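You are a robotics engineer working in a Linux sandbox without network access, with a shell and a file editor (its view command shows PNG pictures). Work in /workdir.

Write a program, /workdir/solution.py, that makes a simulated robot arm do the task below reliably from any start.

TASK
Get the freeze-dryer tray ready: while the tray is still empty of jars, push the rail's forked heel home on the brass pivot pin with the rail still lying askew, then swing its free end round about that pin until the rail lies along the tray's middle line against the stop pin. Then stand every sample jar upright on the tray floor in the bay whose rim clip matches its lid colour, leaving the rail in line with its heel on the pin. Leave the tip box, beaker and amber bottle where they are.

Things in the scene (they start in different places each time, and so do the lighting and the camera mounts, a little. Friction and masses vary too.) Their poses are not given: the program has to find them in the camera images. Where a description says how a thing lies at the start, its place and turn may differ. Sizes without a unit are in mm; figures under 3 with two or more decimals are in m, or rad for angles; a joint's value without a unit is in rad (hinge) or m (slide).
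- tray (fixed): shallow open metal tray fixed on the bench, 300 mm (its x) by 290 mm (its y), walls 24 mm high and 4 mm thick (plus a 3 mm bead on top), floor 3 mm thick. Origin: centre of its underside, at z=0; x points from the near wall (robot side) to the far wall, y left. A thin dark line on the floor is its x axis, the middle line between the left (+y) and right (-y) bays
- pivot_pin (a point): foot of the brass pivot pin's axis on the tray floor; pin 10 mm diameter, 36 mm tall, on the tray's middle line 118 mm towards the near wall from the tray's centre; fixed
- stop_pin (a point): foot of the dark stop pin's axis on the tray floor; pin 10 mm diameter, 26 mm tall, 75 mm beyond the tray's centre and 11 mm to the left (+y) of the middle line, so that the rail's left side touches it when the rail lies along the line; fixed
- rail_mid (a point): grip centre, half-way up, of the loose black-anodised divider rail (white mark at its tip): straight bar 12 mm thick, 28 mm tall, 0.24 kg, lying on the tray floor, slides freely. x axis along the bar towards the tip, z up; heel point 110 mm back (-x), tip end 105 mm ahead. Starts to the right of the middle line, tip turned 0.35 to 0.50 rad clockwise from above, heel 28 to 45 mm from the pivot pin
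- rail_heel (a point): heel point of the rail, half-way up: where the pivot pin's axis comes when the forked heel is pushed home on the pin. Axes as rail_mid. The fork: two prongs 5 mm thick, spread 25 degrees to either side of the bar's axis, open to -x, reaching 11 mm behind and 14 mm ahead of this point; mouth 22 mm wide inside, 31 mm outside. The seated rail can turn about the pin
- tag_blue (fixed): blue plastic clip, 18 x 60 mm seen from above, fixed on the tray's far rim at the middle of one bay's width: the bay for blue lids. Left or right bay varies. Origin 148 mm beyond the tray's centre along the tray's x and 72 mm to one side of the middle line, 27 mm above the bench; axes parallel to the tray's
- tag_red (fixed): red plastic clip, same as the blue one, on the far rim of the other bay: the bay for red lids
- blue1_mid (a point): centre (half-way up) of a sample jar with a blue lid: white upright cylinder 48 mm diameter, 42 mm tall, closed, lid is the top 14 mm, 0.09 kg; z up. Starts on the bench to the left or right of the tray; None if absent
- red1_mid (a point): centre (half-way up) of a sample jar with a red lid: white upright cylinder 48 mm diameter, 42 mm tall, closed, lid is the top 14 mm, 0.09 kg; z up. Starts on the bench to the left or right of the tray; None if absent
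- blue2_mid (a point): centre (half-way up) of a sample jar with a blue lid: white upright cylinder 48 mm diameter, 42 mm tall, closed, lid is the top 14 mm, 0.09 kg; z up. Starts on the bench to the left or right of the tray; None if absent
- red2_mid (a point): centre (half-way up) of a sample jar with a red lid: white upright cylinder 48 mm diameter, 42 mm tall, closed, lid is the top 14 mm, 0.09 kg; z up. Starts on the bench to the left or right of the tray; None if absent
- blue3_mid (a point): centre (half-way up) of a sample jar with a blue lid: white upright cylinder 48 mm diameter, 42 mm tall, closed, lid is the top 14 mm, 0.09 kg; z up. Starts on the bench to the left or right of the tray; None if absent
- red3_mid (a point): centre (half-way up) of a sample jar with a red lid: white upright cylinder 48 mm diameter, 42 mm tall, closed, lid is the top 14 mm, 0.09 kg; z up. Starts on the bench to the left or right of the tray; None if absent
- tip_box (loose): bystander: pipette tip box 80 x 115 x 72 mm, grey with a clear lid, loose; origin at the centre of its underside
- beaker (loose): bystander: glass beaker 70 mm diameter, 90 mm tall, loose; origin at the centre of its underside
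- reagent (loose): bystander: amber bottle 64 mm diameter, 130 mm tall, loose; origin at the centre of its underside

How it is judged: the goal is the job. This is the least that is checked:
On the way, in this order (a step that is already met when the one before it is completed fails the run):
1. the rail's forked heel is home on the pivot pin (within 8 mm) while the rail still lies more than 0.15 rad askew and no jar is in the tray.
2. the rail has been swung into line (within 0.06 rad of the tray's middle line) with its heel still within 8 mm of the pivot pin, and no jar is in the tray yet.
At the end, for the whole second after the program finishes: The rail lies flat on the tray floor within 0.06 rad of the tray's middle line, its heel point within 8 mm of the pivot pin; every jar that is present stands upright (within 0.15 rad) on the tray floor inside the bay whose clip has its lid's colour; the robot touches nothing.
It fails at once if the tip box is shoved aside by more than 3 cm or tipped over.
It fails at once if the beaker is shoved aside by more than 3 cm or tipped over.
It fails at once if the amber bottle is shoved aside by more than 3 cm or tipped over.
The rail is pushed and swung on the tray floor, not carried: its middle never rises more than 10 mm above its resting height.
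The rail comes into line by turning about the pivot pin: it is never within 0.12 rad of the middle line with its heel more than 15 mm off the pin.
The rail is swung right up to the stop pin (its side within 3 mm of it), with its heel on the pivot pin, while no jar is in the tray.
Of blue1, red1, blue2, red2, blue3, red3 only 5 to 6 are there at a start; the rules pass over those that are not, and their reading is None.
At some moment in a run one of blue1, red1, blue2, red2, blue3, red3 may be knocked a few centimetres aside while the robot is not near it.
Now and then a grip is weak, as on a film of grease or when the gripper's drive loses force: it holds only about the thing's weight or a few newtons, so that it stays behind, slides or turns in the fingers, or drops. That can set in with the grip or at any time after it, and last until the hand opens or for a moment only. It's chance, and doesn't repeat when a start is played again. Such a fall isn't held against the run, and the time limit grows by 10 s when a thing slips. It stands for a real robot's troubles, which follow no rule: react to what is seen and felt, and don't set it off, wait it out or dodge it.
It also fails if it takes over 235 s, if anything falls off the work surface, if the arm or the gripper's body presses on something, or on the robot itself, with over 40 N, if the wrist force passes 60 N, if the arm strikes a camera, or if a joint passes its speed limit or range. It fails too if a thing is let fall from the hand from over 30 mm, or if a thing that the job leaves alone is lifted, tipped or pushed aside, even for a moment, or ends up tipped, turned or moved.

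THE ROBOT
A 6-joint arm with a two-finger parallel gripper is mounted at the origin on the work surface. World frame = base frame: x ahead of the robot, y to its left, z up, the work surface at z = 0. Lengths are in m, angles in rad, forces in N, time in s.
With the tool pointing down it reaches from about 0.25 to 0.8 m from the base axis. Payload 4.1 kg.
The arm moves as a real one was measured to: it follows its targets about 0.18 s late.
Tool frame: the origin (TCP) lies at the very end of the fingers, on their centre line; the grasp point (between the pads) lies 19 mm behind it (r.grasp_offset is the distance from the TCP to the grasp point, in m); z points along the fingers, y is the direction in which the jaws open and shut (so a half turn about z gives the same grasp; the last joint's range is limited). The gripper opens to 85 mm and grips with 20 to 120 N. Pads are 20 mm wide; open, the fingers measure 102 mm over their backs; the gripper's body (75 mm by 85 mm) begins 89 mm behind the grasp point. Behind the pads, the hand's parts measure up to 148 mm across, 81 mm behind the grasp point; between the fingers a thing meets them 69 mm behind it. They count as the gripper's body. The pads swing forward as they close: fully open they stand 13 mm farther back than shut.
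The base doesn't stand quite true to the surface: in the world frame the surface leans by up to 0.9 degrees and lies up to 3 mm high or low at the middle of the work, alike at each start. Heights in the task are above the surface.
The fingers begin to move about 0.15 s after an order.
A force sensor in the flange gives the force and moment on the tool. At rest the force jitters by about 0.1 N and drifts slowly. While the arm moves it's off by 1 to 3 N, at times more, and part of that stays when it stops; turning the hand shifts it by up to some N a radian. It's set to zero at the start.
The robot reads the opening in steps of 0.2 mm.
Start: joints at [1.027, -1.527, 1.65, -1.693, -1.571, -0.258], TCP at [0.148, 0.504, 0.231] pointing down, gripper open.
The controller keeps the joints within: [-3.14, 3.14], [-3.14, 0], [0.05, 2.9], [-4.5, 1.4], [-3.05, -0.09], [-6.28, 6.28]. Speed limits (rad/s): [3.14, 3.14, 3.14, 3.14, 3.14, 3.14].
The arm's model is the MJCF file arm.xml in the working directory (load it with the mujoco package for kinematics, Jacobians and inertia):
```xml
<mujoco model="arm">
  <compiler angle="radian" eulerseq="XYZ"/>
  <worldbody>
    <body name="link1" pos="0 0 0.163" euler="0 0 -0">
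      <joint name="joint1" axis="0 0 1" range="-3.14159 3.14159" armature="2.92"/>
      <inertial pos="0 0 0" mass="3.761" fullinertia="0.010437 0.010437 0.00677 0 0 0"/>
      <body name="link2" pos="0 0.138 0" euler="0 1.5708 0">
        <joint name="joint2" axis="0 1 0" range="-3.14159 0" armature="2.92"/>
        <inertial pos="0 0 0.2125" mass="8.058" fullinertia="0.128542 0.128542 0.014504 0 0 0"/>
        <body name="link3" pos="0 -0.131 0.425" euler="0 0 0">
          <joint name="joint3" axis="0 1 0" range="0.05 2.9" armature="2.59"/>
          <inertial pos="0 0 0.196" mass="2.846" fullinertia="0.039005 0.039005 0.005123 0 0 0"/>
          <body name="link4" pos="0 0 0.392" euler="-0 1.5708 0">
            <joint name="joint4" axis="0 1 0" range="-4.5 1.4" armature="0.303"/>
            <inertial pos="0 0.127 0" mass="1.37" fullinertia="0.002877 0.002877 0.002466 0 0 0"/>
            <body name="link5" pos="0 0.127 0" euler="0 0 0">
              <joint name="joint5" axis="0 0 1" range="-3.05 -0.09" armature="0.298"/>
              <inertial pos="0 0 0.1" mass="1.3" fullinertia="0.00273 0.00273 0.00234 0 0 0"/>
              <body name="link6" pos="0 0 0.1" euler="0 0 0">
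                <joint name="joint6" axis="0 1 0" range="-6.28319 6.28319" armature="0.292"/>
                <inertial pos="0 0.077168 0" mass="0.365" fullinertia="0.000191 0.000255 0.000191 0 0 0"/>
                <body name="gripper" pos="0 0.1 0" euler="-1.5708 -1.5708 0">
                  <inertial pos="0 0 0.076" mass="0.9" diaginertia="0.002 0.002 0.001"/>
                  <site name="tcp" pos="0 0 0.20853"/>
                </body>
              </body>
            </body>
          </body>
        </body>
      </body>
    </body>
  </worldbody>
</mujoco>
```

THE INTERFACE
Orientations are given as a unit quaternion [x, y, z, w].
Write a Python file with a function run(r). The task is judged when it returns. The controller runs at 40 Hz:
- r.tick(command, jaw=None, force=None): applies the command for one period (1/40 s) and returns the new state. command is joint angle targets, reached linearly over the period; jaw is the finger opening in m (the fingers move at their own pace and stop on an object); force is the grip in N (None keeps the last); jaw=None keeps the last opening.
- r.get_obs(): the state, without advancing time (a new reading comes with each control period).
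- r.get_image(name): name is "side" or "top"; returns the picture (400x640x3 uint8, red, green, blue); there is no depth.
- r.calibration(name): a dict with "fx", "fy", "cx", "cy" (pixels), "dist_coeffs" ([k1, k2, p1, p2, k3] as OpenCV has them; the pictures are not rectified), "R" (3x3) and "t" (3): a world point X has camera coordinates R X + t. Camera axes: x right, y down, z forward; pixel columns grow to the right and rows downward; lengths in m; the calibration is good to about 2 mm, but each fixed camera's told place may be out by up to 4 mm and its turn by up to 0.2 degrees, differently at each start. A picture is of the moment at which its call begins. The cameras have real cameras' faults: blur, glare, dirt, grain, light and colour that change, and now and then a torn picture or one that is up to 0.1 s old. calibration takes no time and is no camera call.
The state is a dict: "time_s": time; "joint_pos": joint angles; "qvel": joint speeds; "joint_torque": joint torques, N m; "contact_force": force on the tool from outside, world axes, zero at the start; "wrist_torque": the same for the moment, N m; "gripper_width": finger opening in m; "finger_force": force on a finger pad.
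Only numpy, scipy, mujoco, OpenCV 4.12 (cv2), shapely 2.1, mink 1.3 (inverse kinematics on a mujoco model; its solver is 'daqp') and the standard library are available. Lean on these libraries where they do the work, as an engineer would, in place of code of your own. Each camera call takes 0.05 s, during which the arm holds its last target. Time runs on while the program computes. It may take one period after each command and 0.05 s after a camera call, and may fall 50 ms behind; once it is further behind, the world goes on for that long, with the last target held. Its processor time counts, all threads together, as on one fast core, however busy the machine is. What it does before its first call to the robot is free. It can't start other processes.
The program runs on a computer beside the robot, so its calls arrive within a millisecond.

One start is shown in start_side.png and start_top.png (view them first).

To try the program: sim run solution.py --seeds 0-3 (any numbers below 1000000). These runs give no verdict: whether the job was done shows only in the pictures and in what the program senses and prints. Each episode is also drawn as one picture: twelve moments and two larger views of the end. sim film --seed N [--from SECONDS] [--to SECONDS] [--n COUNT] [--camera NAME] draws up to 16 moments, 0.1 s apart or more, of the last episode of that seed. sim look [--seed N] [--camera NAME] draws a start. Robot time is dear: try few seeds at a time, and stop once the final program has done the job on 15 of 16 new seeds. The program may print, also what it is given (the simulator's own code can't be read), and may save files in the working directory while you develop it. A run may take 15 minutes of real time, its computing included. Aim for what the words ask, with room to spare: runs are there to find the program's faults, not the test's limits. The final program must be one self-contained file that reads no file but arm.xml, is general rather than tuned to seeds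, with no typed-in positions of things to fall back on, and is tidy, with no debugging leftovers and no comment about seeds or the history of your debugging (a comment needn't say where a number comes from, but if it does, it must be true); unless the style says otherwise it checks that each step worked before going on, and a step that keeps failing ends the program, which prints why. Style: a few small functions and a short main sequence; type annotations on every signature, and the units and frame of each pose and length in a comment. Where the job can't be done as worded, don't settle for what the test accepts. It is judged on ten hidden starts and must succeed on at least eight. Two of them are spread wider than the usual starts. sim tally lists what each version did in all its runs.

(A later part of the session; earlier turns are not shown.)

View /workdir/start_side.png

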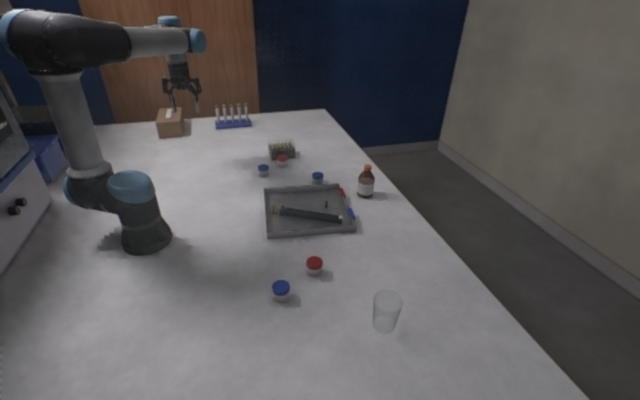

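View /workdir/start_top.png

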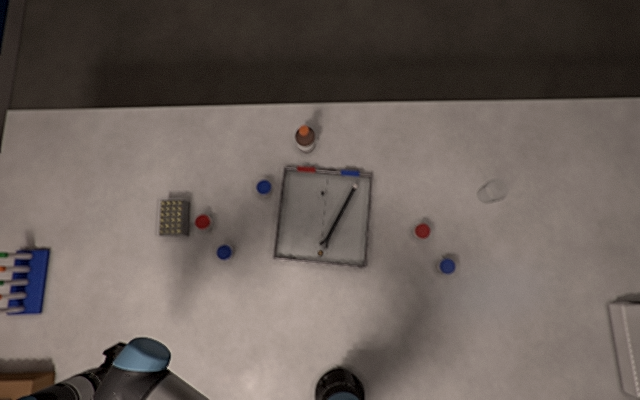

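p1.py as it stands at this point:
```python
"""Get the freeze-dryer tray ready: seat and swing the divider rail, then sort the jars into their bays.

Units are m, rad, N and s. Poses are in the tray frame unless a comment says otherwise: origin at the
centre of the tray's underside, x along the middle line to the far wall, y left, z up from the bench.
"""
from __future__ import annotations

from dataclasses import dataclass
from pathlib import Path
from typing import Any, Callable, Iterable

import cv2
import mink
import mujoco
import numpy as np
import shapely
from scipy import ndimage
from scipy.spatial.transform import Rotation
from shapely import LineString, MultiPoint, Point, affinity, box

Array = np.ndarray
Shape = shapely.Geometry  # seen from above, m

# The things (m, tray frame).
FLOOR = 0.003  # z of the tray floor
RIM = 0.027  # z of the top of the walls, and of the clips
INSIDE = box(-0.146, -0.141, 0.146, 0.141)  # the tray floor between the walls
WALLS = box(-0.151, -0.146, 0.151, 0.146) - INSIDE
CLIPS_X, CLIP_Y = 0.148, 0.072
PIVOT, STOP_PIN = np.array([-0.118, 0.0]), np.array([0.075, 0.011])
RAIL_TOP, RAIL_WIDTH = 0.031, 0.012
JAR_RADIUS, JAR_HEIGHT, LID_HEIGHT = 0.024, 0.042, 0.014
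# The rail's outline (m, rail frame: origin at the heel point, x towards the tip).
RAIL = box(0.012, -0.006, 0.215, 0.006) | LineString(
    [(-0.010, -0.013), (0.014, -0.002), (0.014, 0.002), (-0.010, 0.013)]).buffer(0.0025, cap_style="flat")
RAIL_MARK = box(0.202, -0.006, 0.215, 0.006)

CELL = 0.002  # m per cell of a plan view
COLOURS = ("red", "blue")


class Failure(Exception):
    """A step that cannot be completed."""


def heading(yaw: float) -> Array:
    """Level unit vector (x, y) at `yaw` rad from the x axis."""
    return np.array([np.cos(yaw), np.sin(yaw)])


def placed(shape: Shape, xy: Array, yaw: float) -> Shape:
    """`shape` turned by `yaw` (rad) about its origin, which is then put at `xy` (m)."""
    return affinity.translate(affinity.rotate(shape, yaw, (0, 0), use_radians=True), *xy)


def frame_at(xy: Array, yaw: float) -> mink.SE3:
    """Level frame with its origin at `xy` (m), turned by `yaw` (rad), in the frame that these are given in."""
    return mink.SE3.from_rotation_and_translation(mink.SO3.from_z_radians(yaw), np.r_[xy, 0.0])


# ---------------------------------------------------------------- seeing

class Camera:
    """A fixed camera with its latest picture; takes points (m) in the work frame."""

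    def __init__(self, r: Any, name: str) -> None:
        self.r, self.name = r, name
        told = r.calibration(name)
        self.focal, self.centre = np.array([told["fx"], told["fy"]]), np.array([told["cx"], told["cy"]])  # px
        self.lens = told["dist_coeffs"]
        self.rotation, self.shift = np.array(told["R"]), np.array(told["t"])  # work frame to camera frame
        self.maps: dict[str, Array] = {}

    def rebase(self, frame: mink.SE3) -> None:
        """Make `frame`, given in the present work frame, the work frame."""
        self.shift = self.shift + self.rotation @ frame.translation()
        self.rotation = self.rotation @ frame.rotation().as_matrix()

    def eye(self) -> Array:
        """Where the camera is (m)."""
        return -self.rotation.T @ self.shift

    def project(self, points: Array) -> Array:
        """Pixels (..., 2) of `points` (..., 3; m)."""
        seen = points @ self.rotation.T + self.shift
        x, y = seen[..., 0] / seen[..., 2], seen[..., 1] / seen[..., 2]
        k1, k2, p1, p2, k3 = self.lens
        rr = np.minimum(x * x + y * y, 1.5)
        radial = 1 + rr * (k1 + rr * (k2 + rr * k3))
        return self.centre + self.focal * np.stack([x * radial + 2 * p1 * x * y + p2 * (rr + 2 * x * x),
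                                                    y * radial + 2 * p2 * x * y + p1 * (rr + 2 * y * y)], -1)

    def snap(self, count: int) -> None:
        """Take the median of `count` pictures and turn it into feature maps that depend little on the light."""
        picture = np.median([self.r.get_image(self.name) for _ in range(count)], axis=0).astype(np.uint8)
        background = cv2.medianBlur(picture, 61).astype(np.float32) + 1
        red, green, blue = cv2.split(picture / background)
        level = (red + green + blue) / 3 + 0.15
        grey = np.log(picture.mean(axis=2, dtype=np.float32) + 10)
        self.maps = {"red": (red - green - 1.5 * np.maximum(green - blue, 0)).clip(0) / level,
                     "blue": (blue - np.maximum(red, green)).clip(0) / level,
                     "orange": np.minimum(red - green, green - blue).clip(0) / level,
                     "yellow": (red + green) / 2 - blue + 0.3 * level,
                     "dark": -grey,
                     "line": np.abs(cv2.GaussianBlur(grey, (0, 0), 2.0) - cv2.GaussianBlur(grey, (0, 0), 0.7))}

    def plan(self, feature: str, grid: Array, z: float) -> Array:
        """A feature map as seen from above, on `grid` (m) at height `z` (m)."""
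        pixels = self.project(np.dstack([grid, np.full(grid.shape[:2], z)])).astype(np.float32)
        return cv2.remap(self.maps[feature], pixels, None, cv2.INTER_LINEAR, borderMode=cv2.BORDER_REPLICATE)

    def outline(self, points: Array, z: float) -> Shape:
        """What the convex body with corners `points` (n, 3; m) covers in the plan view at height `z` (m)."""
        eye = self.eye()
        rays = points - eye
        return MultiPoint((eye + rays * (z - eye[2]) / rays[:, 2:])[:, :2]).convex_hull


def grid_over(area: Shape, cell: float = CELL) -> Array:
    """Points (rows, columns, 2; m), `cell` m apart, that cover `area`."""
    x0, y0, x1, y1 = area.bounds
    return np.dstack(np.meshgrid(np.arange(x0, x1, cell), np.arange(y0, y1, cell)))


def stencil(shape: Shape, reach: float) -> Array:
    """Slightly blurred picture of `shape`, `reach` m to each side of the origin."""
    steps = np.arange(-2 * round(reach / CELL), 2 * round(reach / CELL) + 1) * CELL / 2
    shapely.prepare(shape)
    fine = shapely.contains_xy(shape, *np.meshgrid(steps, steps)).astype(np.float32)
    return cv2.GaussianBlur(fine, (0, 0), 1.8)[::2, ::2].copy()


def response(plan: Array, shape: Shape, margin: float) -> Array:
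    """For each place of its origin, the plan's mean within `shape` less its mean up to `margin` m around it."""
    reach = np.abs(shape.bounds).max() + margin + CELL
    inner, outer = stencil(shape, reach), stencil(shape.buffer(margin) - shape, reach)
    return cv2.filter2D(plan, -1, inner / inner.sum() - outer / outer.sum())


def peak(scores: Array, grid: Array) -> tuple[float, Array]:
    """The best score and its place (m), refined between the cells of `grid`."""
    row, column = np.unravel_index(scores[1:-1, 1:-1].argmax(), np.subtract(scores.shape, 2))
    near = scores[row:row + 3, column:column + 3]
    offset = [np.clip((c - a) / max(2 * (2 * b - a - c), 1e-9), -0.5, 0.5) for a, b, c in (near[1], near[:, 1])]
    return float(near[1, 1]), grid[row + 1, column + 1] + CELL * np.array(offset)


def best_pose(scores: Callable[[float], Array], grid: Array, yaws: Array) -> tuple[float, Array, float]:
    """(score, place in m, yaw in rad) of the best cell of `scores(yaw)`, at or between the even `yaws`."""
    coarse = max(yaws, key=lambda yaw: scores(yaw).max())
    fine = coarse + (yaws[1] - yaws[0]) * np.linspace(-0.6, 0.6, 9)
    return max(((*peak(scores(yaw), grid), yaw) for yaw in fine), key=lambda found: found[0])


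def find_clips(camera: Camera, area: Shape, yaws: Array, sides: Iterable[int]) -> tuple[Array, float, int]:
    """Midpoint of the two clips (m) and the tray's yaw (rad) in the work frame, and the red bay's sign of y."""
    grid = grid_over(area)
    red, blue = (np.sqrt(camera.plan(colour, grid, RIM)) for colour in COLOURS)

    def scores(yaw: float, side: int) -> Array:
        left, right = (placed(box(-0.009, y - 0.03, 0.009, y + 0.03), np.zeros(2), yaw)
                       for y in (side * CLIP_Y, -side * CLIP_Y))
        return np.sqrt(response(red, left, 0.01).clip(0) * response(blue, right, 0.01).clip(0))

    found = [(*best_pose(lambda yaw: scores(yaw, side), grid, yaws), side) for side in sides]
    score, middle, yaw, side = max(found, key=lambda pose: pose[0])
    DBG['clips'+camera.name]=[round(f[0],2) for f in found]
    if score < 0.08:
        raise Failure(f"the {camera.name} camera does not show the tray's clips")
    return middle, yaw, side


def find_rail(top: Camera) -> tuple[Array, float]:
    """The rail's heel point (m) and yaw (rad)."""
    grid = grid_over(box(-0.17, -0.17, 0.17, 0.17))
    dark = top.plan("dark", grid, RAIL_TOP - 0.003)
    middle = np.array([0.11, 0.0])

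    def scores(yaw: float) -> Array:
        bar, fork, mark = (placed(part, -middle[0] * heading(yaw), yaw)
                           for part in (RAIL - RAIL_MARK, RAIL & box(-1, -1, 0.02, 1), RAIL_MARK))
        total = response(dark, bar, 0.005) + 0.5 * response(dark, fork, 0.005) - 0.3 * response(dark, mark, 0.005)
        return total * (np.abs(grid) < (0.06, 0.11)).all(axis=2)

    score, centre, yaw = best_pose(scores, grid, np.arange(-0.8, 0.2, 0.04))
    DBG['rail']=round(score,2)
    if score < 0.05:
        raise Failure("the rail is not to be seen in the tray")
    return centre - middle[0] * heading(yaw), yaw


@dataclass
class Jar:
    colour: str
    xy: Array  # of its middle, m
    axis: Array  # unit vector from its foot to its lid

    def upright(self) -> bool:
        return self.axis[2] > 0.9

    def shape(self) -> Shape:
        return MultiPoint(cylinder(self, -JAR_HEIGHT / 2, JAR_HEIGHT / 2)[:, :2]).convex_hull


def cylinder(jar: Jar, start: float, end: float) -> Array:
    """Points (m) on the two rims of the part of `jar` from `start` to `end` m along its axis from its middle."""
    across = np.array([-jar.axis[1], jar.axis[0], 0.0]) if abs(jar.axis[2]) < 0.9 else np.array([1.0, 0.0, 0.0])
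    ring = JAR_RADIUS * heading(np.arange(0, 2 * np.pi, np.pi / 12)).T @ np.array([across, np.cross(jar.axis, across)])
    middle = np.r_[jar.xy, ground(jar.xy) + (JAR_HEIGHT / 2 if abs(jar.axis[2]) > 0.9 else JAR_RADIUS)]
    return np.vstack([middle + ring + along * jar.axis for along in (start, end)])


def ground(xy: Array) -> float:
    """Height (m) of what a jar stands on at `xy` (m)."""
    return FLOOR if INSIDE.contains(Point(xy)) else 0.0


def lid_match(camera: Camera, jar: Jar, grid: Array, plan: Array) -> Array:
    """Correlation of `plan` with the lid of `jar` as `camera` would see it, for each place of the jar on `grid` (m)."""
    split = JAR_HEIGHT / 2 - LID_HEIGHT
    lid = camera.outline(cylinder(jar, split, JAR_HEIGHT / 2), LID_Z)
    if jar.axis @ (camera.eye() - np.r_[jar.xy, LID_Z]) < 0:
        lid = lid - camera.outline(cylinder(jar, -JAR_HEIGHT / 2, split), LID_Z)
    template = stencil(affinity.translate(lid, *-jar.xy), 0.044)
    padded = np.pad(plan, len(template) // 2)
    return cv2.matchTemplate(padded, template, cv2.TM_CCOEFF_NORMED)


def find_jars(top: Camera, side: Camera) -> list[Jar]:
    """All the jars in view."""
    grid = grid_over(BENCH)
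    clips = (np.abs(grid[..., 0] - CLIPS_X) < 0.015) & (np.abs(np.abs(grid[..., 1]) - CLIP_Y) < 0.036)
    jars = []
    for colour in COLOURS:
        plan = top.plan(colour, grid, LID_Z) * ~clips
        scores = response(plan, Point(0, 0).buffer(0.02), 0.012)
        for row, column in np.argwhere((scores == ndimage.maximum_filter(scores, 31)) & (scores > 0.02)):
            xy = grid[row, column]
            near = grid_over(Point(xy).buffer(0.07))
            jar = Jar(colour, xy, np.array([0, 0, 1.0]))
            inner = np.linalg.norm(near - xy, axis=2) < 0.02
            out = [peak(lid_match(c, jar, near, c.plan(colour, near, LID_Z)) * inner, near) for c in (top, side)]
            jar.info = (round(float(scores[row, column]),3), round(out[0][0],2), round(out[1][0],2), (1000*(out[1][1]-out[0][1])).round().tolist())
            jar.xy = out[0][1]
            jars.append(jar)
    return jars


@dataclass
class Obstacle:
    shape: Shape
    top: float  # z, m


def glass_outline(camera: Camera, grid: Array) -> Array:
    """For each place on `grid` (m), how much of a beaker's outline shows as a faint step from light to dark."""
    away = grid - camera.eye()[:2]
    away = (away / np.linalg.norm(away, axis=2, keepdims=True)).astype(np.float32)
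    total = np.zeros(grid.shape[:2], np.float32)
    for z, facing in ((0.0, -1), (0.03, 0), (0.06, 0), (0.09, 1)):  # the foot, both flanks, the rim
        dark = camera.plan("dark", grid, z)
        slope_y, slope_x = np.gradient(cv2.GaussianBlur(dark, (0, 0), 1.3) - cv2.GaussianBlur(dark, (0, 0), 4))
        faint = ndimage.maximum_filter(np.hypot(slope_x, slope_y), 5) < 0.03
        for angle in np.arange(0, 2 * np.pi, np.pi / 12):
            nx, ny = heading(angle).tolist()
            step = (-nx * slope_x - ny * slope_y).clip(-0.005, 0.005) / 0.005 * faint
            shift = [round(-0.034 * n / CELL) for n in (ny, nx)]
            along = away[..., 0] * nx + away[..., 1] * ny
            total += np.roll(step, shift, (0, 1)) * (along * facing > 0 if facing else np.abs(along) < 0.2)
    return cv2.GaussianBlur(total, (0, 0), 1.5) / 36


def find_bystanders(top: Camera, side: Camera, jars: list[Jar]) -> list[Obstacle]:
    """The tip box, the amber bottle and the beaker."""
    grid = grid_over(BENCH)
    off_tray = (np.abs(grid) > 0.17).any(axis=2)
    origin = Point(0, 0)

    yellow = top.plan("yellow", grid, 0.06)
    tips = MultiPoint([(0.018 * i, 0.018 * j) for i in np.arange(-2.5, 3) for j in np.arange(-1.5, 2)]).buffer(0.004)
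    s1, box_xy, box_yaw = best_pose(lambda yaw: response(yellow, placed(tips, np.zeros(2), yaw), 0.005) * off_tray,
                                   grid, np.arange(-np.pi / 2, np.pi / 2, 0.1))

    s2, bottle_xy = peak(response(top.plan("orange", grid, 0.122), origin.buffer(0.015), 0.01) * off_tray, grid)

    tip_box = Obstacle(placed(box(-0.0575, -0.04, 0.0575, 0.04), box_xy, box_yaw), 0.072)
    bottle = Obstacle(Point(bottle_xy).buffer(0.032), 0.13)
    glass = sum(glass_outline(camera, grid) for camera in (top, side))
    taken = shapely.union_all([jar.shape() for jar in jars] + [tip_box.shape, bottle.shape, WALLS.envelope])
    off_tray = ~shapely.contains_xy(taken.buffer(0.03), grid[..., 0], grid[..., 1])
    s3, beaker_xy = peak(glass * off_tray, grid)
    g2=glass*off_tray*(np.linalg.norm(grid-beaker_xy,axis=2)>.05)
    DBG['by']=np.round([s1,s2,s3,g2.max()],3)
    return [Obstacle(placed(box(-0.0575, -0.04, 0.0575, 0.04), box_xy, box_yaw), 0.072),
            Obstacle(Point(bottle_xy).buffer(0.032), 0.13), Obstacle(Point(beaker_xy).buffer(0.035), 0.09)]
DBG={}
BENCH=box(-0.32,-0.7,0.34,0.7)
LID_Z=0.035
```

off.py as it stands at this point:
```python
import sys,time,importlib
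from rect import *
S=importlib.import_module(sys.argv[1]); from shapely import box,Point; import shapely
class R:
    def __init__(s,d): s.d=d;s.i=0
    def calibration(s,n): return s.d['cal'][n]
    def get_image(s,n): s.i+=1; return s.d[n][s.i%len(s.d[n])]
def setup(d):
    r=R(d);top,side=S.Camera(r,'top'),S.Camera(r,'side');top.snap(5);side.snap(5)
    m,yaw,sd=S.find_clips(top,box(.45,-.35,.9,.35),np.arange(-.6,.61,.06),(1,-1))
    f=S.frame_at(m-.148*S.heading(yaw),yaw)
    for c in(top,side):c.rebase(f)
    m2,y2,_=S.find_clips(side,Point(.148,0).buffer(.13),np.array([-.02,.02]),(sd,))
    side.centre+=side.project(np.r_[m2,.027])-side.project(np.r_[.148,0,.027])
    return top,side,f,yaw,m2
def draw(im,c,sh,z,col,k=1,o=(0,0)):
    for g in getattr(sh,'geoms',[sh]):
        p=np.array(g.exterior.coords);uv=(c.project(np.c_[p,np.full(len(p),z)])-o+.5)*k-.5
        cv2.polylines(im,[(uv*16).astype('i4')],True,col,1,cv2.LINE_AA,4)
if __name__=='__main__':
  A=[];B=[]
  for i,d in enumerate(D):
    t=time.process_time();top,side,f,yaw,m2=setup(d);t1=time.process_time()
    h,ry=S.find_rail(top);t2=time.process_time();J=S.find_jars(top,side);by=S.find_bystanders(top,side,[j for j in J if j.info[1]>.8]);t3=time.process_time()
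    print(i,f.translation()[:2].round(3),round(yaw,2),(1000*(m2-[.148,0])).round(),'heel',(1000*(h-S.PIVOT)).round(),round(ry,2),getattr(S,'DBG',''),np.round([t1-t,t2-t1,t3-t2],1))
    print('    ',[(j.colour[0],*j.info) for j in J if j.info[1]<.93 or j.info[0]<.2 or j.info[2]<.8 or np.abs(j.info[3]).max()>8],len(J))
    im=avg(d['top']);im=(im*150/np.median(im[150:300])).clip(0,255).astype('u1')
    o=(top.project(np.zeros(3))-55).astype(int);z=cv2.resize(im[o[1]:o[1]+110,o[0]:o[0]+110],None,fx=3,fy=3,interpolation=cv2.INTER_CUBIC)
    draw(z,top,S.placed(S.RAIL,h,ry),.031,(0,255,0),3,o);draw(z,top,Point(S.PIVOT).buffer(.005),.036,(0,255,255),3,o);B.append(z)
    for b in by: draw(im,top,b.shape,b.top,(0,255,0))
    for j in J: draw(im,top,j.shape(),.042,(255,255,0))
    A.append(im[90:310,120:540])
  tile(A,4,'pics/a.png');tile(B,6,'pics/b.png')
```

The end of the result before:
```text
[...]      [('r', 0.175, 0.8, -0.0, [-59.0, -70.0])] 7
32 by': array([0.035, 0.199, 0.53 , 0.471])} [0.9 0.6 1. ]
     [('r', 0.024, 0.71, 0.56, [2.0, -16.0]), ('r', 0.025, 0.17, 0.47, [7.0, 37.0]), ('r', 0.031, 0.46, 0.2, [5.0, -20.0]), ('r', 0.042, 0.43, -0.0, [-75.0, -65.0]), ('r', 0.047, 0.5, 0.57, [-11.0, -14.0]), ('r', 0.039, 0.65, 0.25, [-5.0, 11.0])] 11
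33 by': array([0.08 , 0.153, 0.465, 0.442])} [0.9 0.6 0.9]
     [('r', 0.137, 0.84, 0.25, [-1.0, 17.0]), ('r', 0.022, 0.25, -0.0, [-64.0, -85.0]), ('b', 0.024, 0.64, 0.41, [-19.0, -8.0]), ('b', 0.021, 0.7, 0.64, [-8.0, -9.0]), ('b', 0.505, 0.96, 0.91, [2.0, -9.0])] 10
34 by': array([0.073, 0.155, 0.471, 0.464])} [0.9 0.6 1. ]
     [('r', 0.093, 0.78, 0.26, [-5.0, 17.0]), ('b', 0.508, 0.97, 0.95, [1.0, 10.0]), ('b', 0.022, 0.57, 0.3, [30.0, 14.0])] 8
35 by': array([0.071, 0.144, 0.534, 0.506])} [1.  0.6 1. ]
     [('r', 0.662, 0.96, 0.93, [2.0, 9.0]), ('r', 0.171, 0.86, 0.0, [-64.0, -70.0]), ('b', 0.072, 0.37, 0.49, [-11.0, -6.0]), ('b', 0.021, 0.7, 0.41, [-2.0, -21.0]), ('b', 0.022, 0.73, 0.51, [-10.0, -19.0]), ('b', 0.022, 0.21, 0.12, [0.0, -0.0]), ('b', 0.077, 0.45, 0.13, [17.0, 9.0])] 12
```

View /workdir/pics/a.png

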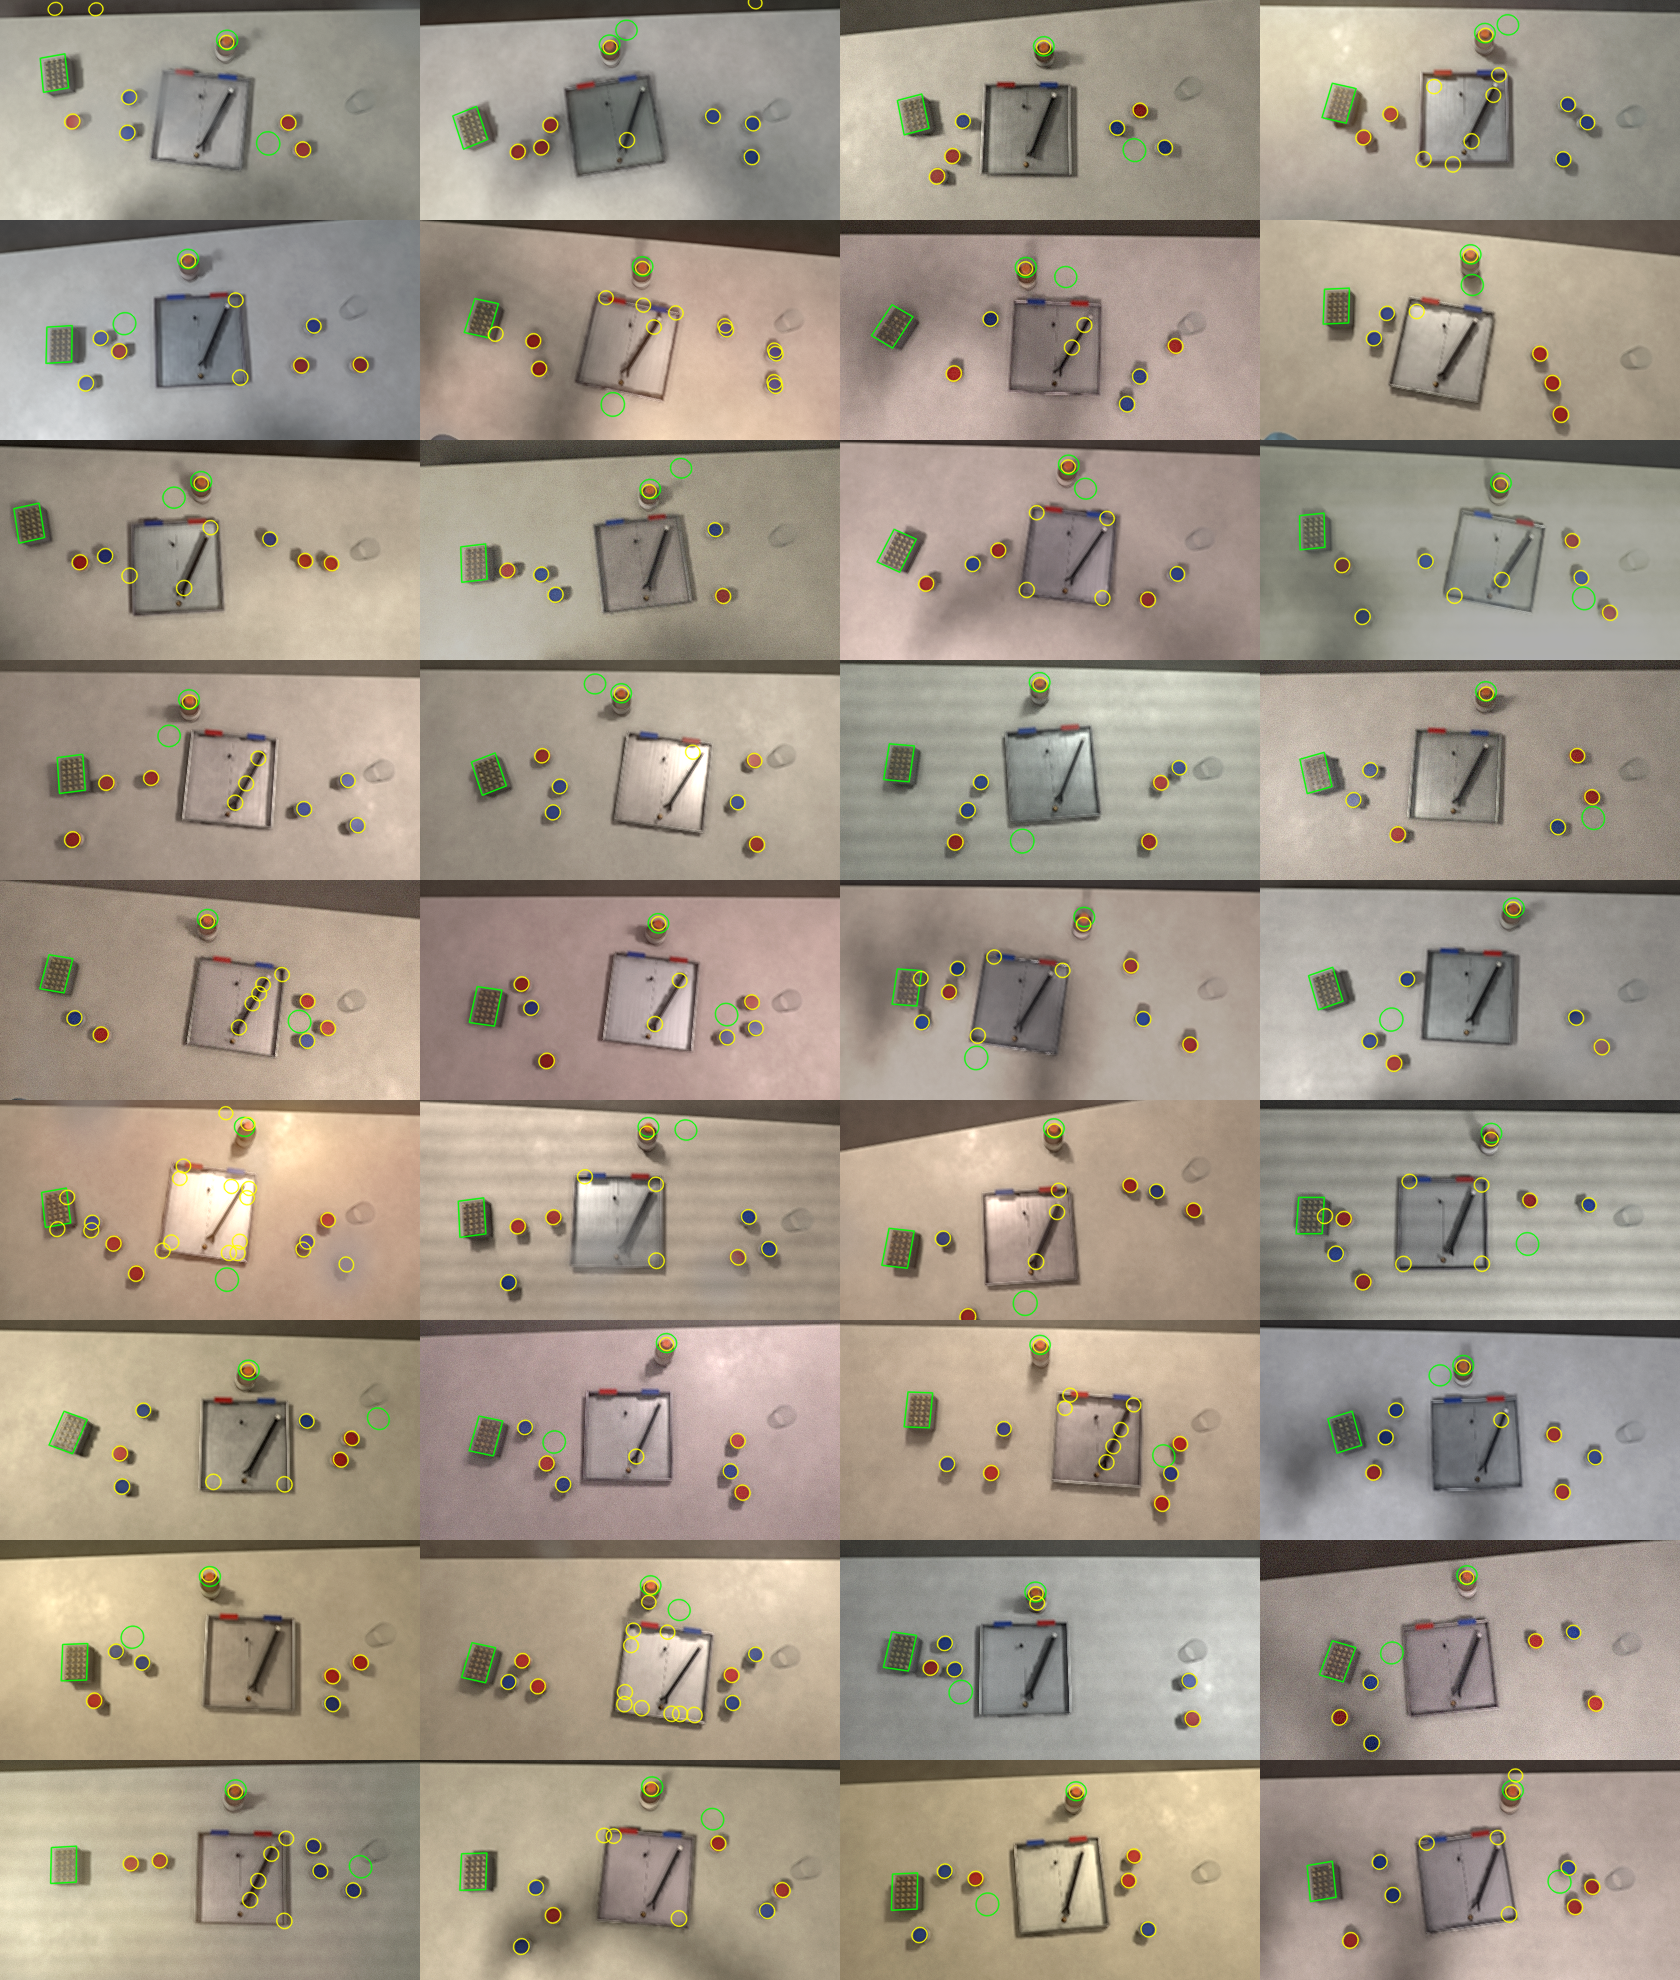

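```bash
cd /workdir; python3 - <<'E'
s=open('p1.py').read()
a=s.index("def glass_outline"); b=s.index("def find_bystanders")
s=s[:a]+'''def glass_match(camera: Camera, grid: Array) -> Array:
    """For each place on `grid` (m), how like a beaker's faint silhouette the picture is there."""
    dark = cv2.GaussianBlur(camera.plan("dark", grid, 0.045), (0, 0), 1)
    detail = dark - cv2.GaussianBlur(dark, (0, 0), 5)
    solid = ndimage.maximum_filter(np.abs(detail), 13) > 0.11
    detail = np.pad(detail * ~solid, 50)
    scores, tile = np.zeros(grid.shape[:2], np.float32), 60
    for row in range(0, grid.shape[0], tile):
        for column in range(0, grid.shape[1], tile):
            xy = grid[row:row + tile, column:column + tile].mean(axis=(0, 1))
            ring = np.array(Point(xy).buffer(0.035).exterior.coords)
            body = camera.outline(np.vstack([np.c_[ring, np.full(len(ring), z)] for z in (0, 0.09)]), 0.045)
            template = stencil(affinity.translate(body, *-xy), 50 * CELL)
            template -= cv2.GaussianBlur(template, (0, 0), 5)
            patch = detail[row:row + tile + 100, column:column + tile + 100]
            scores[row:row + tile, column:column + tile] = cv2.matchTemplate(patch, template, cv2.TM_CCOEFF_NORMED)
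    return scores


'''+s[b:]
s=s.replace("glass = sum(glass_outline(camera, grid) for camera in (top, side))","gs=[glass_match(top, grid) , ndimage.maximum_filter(glass_match(side, grid), 11)];glass=sum(gs)")
s=s.replace("taken.buffer(0.03)","taken.buffer(0.025)")
s=s.replace("[s1,s2,s3,g2.max()]","[s3,g2.max(),*[g.flat[(glass*off_tray).argmax()] for g in gs]]")
a=s.index("    return [Obstacle(placed");b=s.index("DBG={}")
s=s[:a]+"    return [tip_box, bottle, Obstacle(Point(beaker_xy).buffer(0.035), 0.09)]\n"+s[b:]
open('p1.py','w').write(s)
s=open('off.py').read()
s=s.replace("J=S.find_jars(top,side)","J=[j for j in S.find_jars(top,side) if j.info[1]>.9]").replace("    print('    ',","    0 and print('    ',")
open('off.py','w').write(s)
E
python3 off.py p1 | sed 's/ .*by/ by/'
```

View /workdir/pics/a.png

```text
0 by': array([1.053, 0.414, 0.463, 0.591])} [1.  0.6 1.2]
1 by': array([0.819, 0.432, 0.353, 0.466])} [0.9 0.6 1.3]
2 by': array([0.608, 0.372, 0.354, 0.254])} [1.  0.6 1.2]
3 by': array([0.497, 0.374, 0.428, 0.069])} [1.  0.6 1.2]
4 by': array([0.75 , 0.407, 0.45 , 0.3  ])} [0.9 0.6 1.2]
5 by': array([0.891, 0.385, 0.393, 0.499])} [0.9 0.6 1.2]
6 by': array([0.761, 0.33 , 0.344, 0.417])} [0.9 0.6 1.2]
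7 by': array([0.781, 0.44 , 0.258, 0.524])} [0.9 0.6 1.2]
8 by': array([0.867, 0.45 , 0.417, 0.45 ])} [0.8 0.5 1.1]
9 by': array([0.849, 0.358, 0.253, 0.596])} [0.9 0.5 1.1]
10 by': array([0.891, 0.407, 0.427, 0.464])} [0.9 0.6 1.2]
11 by': array([0.932, 0.415, 0.524, 0.408])} [0.9 0.5 1.2]
12 by': array([0.762, 0.376, 0.355, 0.407])} [0.9 0.6 1.2]
13 by': array([0.746, 0.402, 0.381, 0.364])} [0.9 0.6 1.2]
14 by': array([0.708, 0.313, 0.371, 0.337])} [1.  0.6 1.2]
15 by': array([0.567, 0.37 , 0.332, 0.234])} [1.  0.6 1.3]
16 by': array([0.664, 0.382, 0.318, 0.346])} [0.9 0.6 1.2]
17 by': array([0.72, 0.39, 0.44, 0.28])} [0.9 0.6 1.1]
18 by': array([0.994, 0.385, 0.439, 0.554])} [0.9 0.5 1.2]
19 by': array([0.878, 0.422, 0.438, 0.44 ])} [0.9 0.6 1.2]
20 by': array([0.767, 0.327, 0.377, 0.39 ])} [1.  0.6 1.3]
21 by': array([0.737, 0.402, 0.484, 0.253])} [1.  0.6 1.3]
22 by': array([0.832, 0.369, 0.501, 0.331])} [1.  0.6 1.2]
23 by': array([0.556, 0.39 , 0.142, 0.414])} [0.9 0.6 1.2]
24 by': array([0.94 , 0.39 , 0.389, 0.551])} [0.9 0.5 1.2]
25 by': array([0.9  , 0.338, 0.412, 0.488])} [0.9 0.6 1.2]
26 by': array([0.808, 0.464, 0.327, 0.481])} [0.9 0.6 1.2]
27 by': array([0.874, 0.451, 0.456, 0.418])} [0.9 0.6 1.2]
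28 by': array([1.03 , 0.499, 0.519, 0.511])} [0.9 0.6 1.1]
29 by': array([0.917, 0.421, 0.461, 0.456])} [0.9 0.6 1.3]
30 by': array([0.897, 0.412, 0.45 , 0.447])} [1.  0.6 1.3]
31 by': array([0.846, 0.409, 0.397, 0.449])} [1.  0.6 1.3]
32 by': array([0.747, 0.381, 0.442, 0.304])} [1.  0.6 1.2]
33 by': array([0.704, 0.409, 0.389, 0.315])} [0.9 0.6 1.2]
34 by': array([0.952, 0.38 , 0.356, 0.595])} [1.  0.6 1.2]
35 by': array([0.617, 0.52 , 0.384, 0.233])} [1.  0.6 1.3]
```

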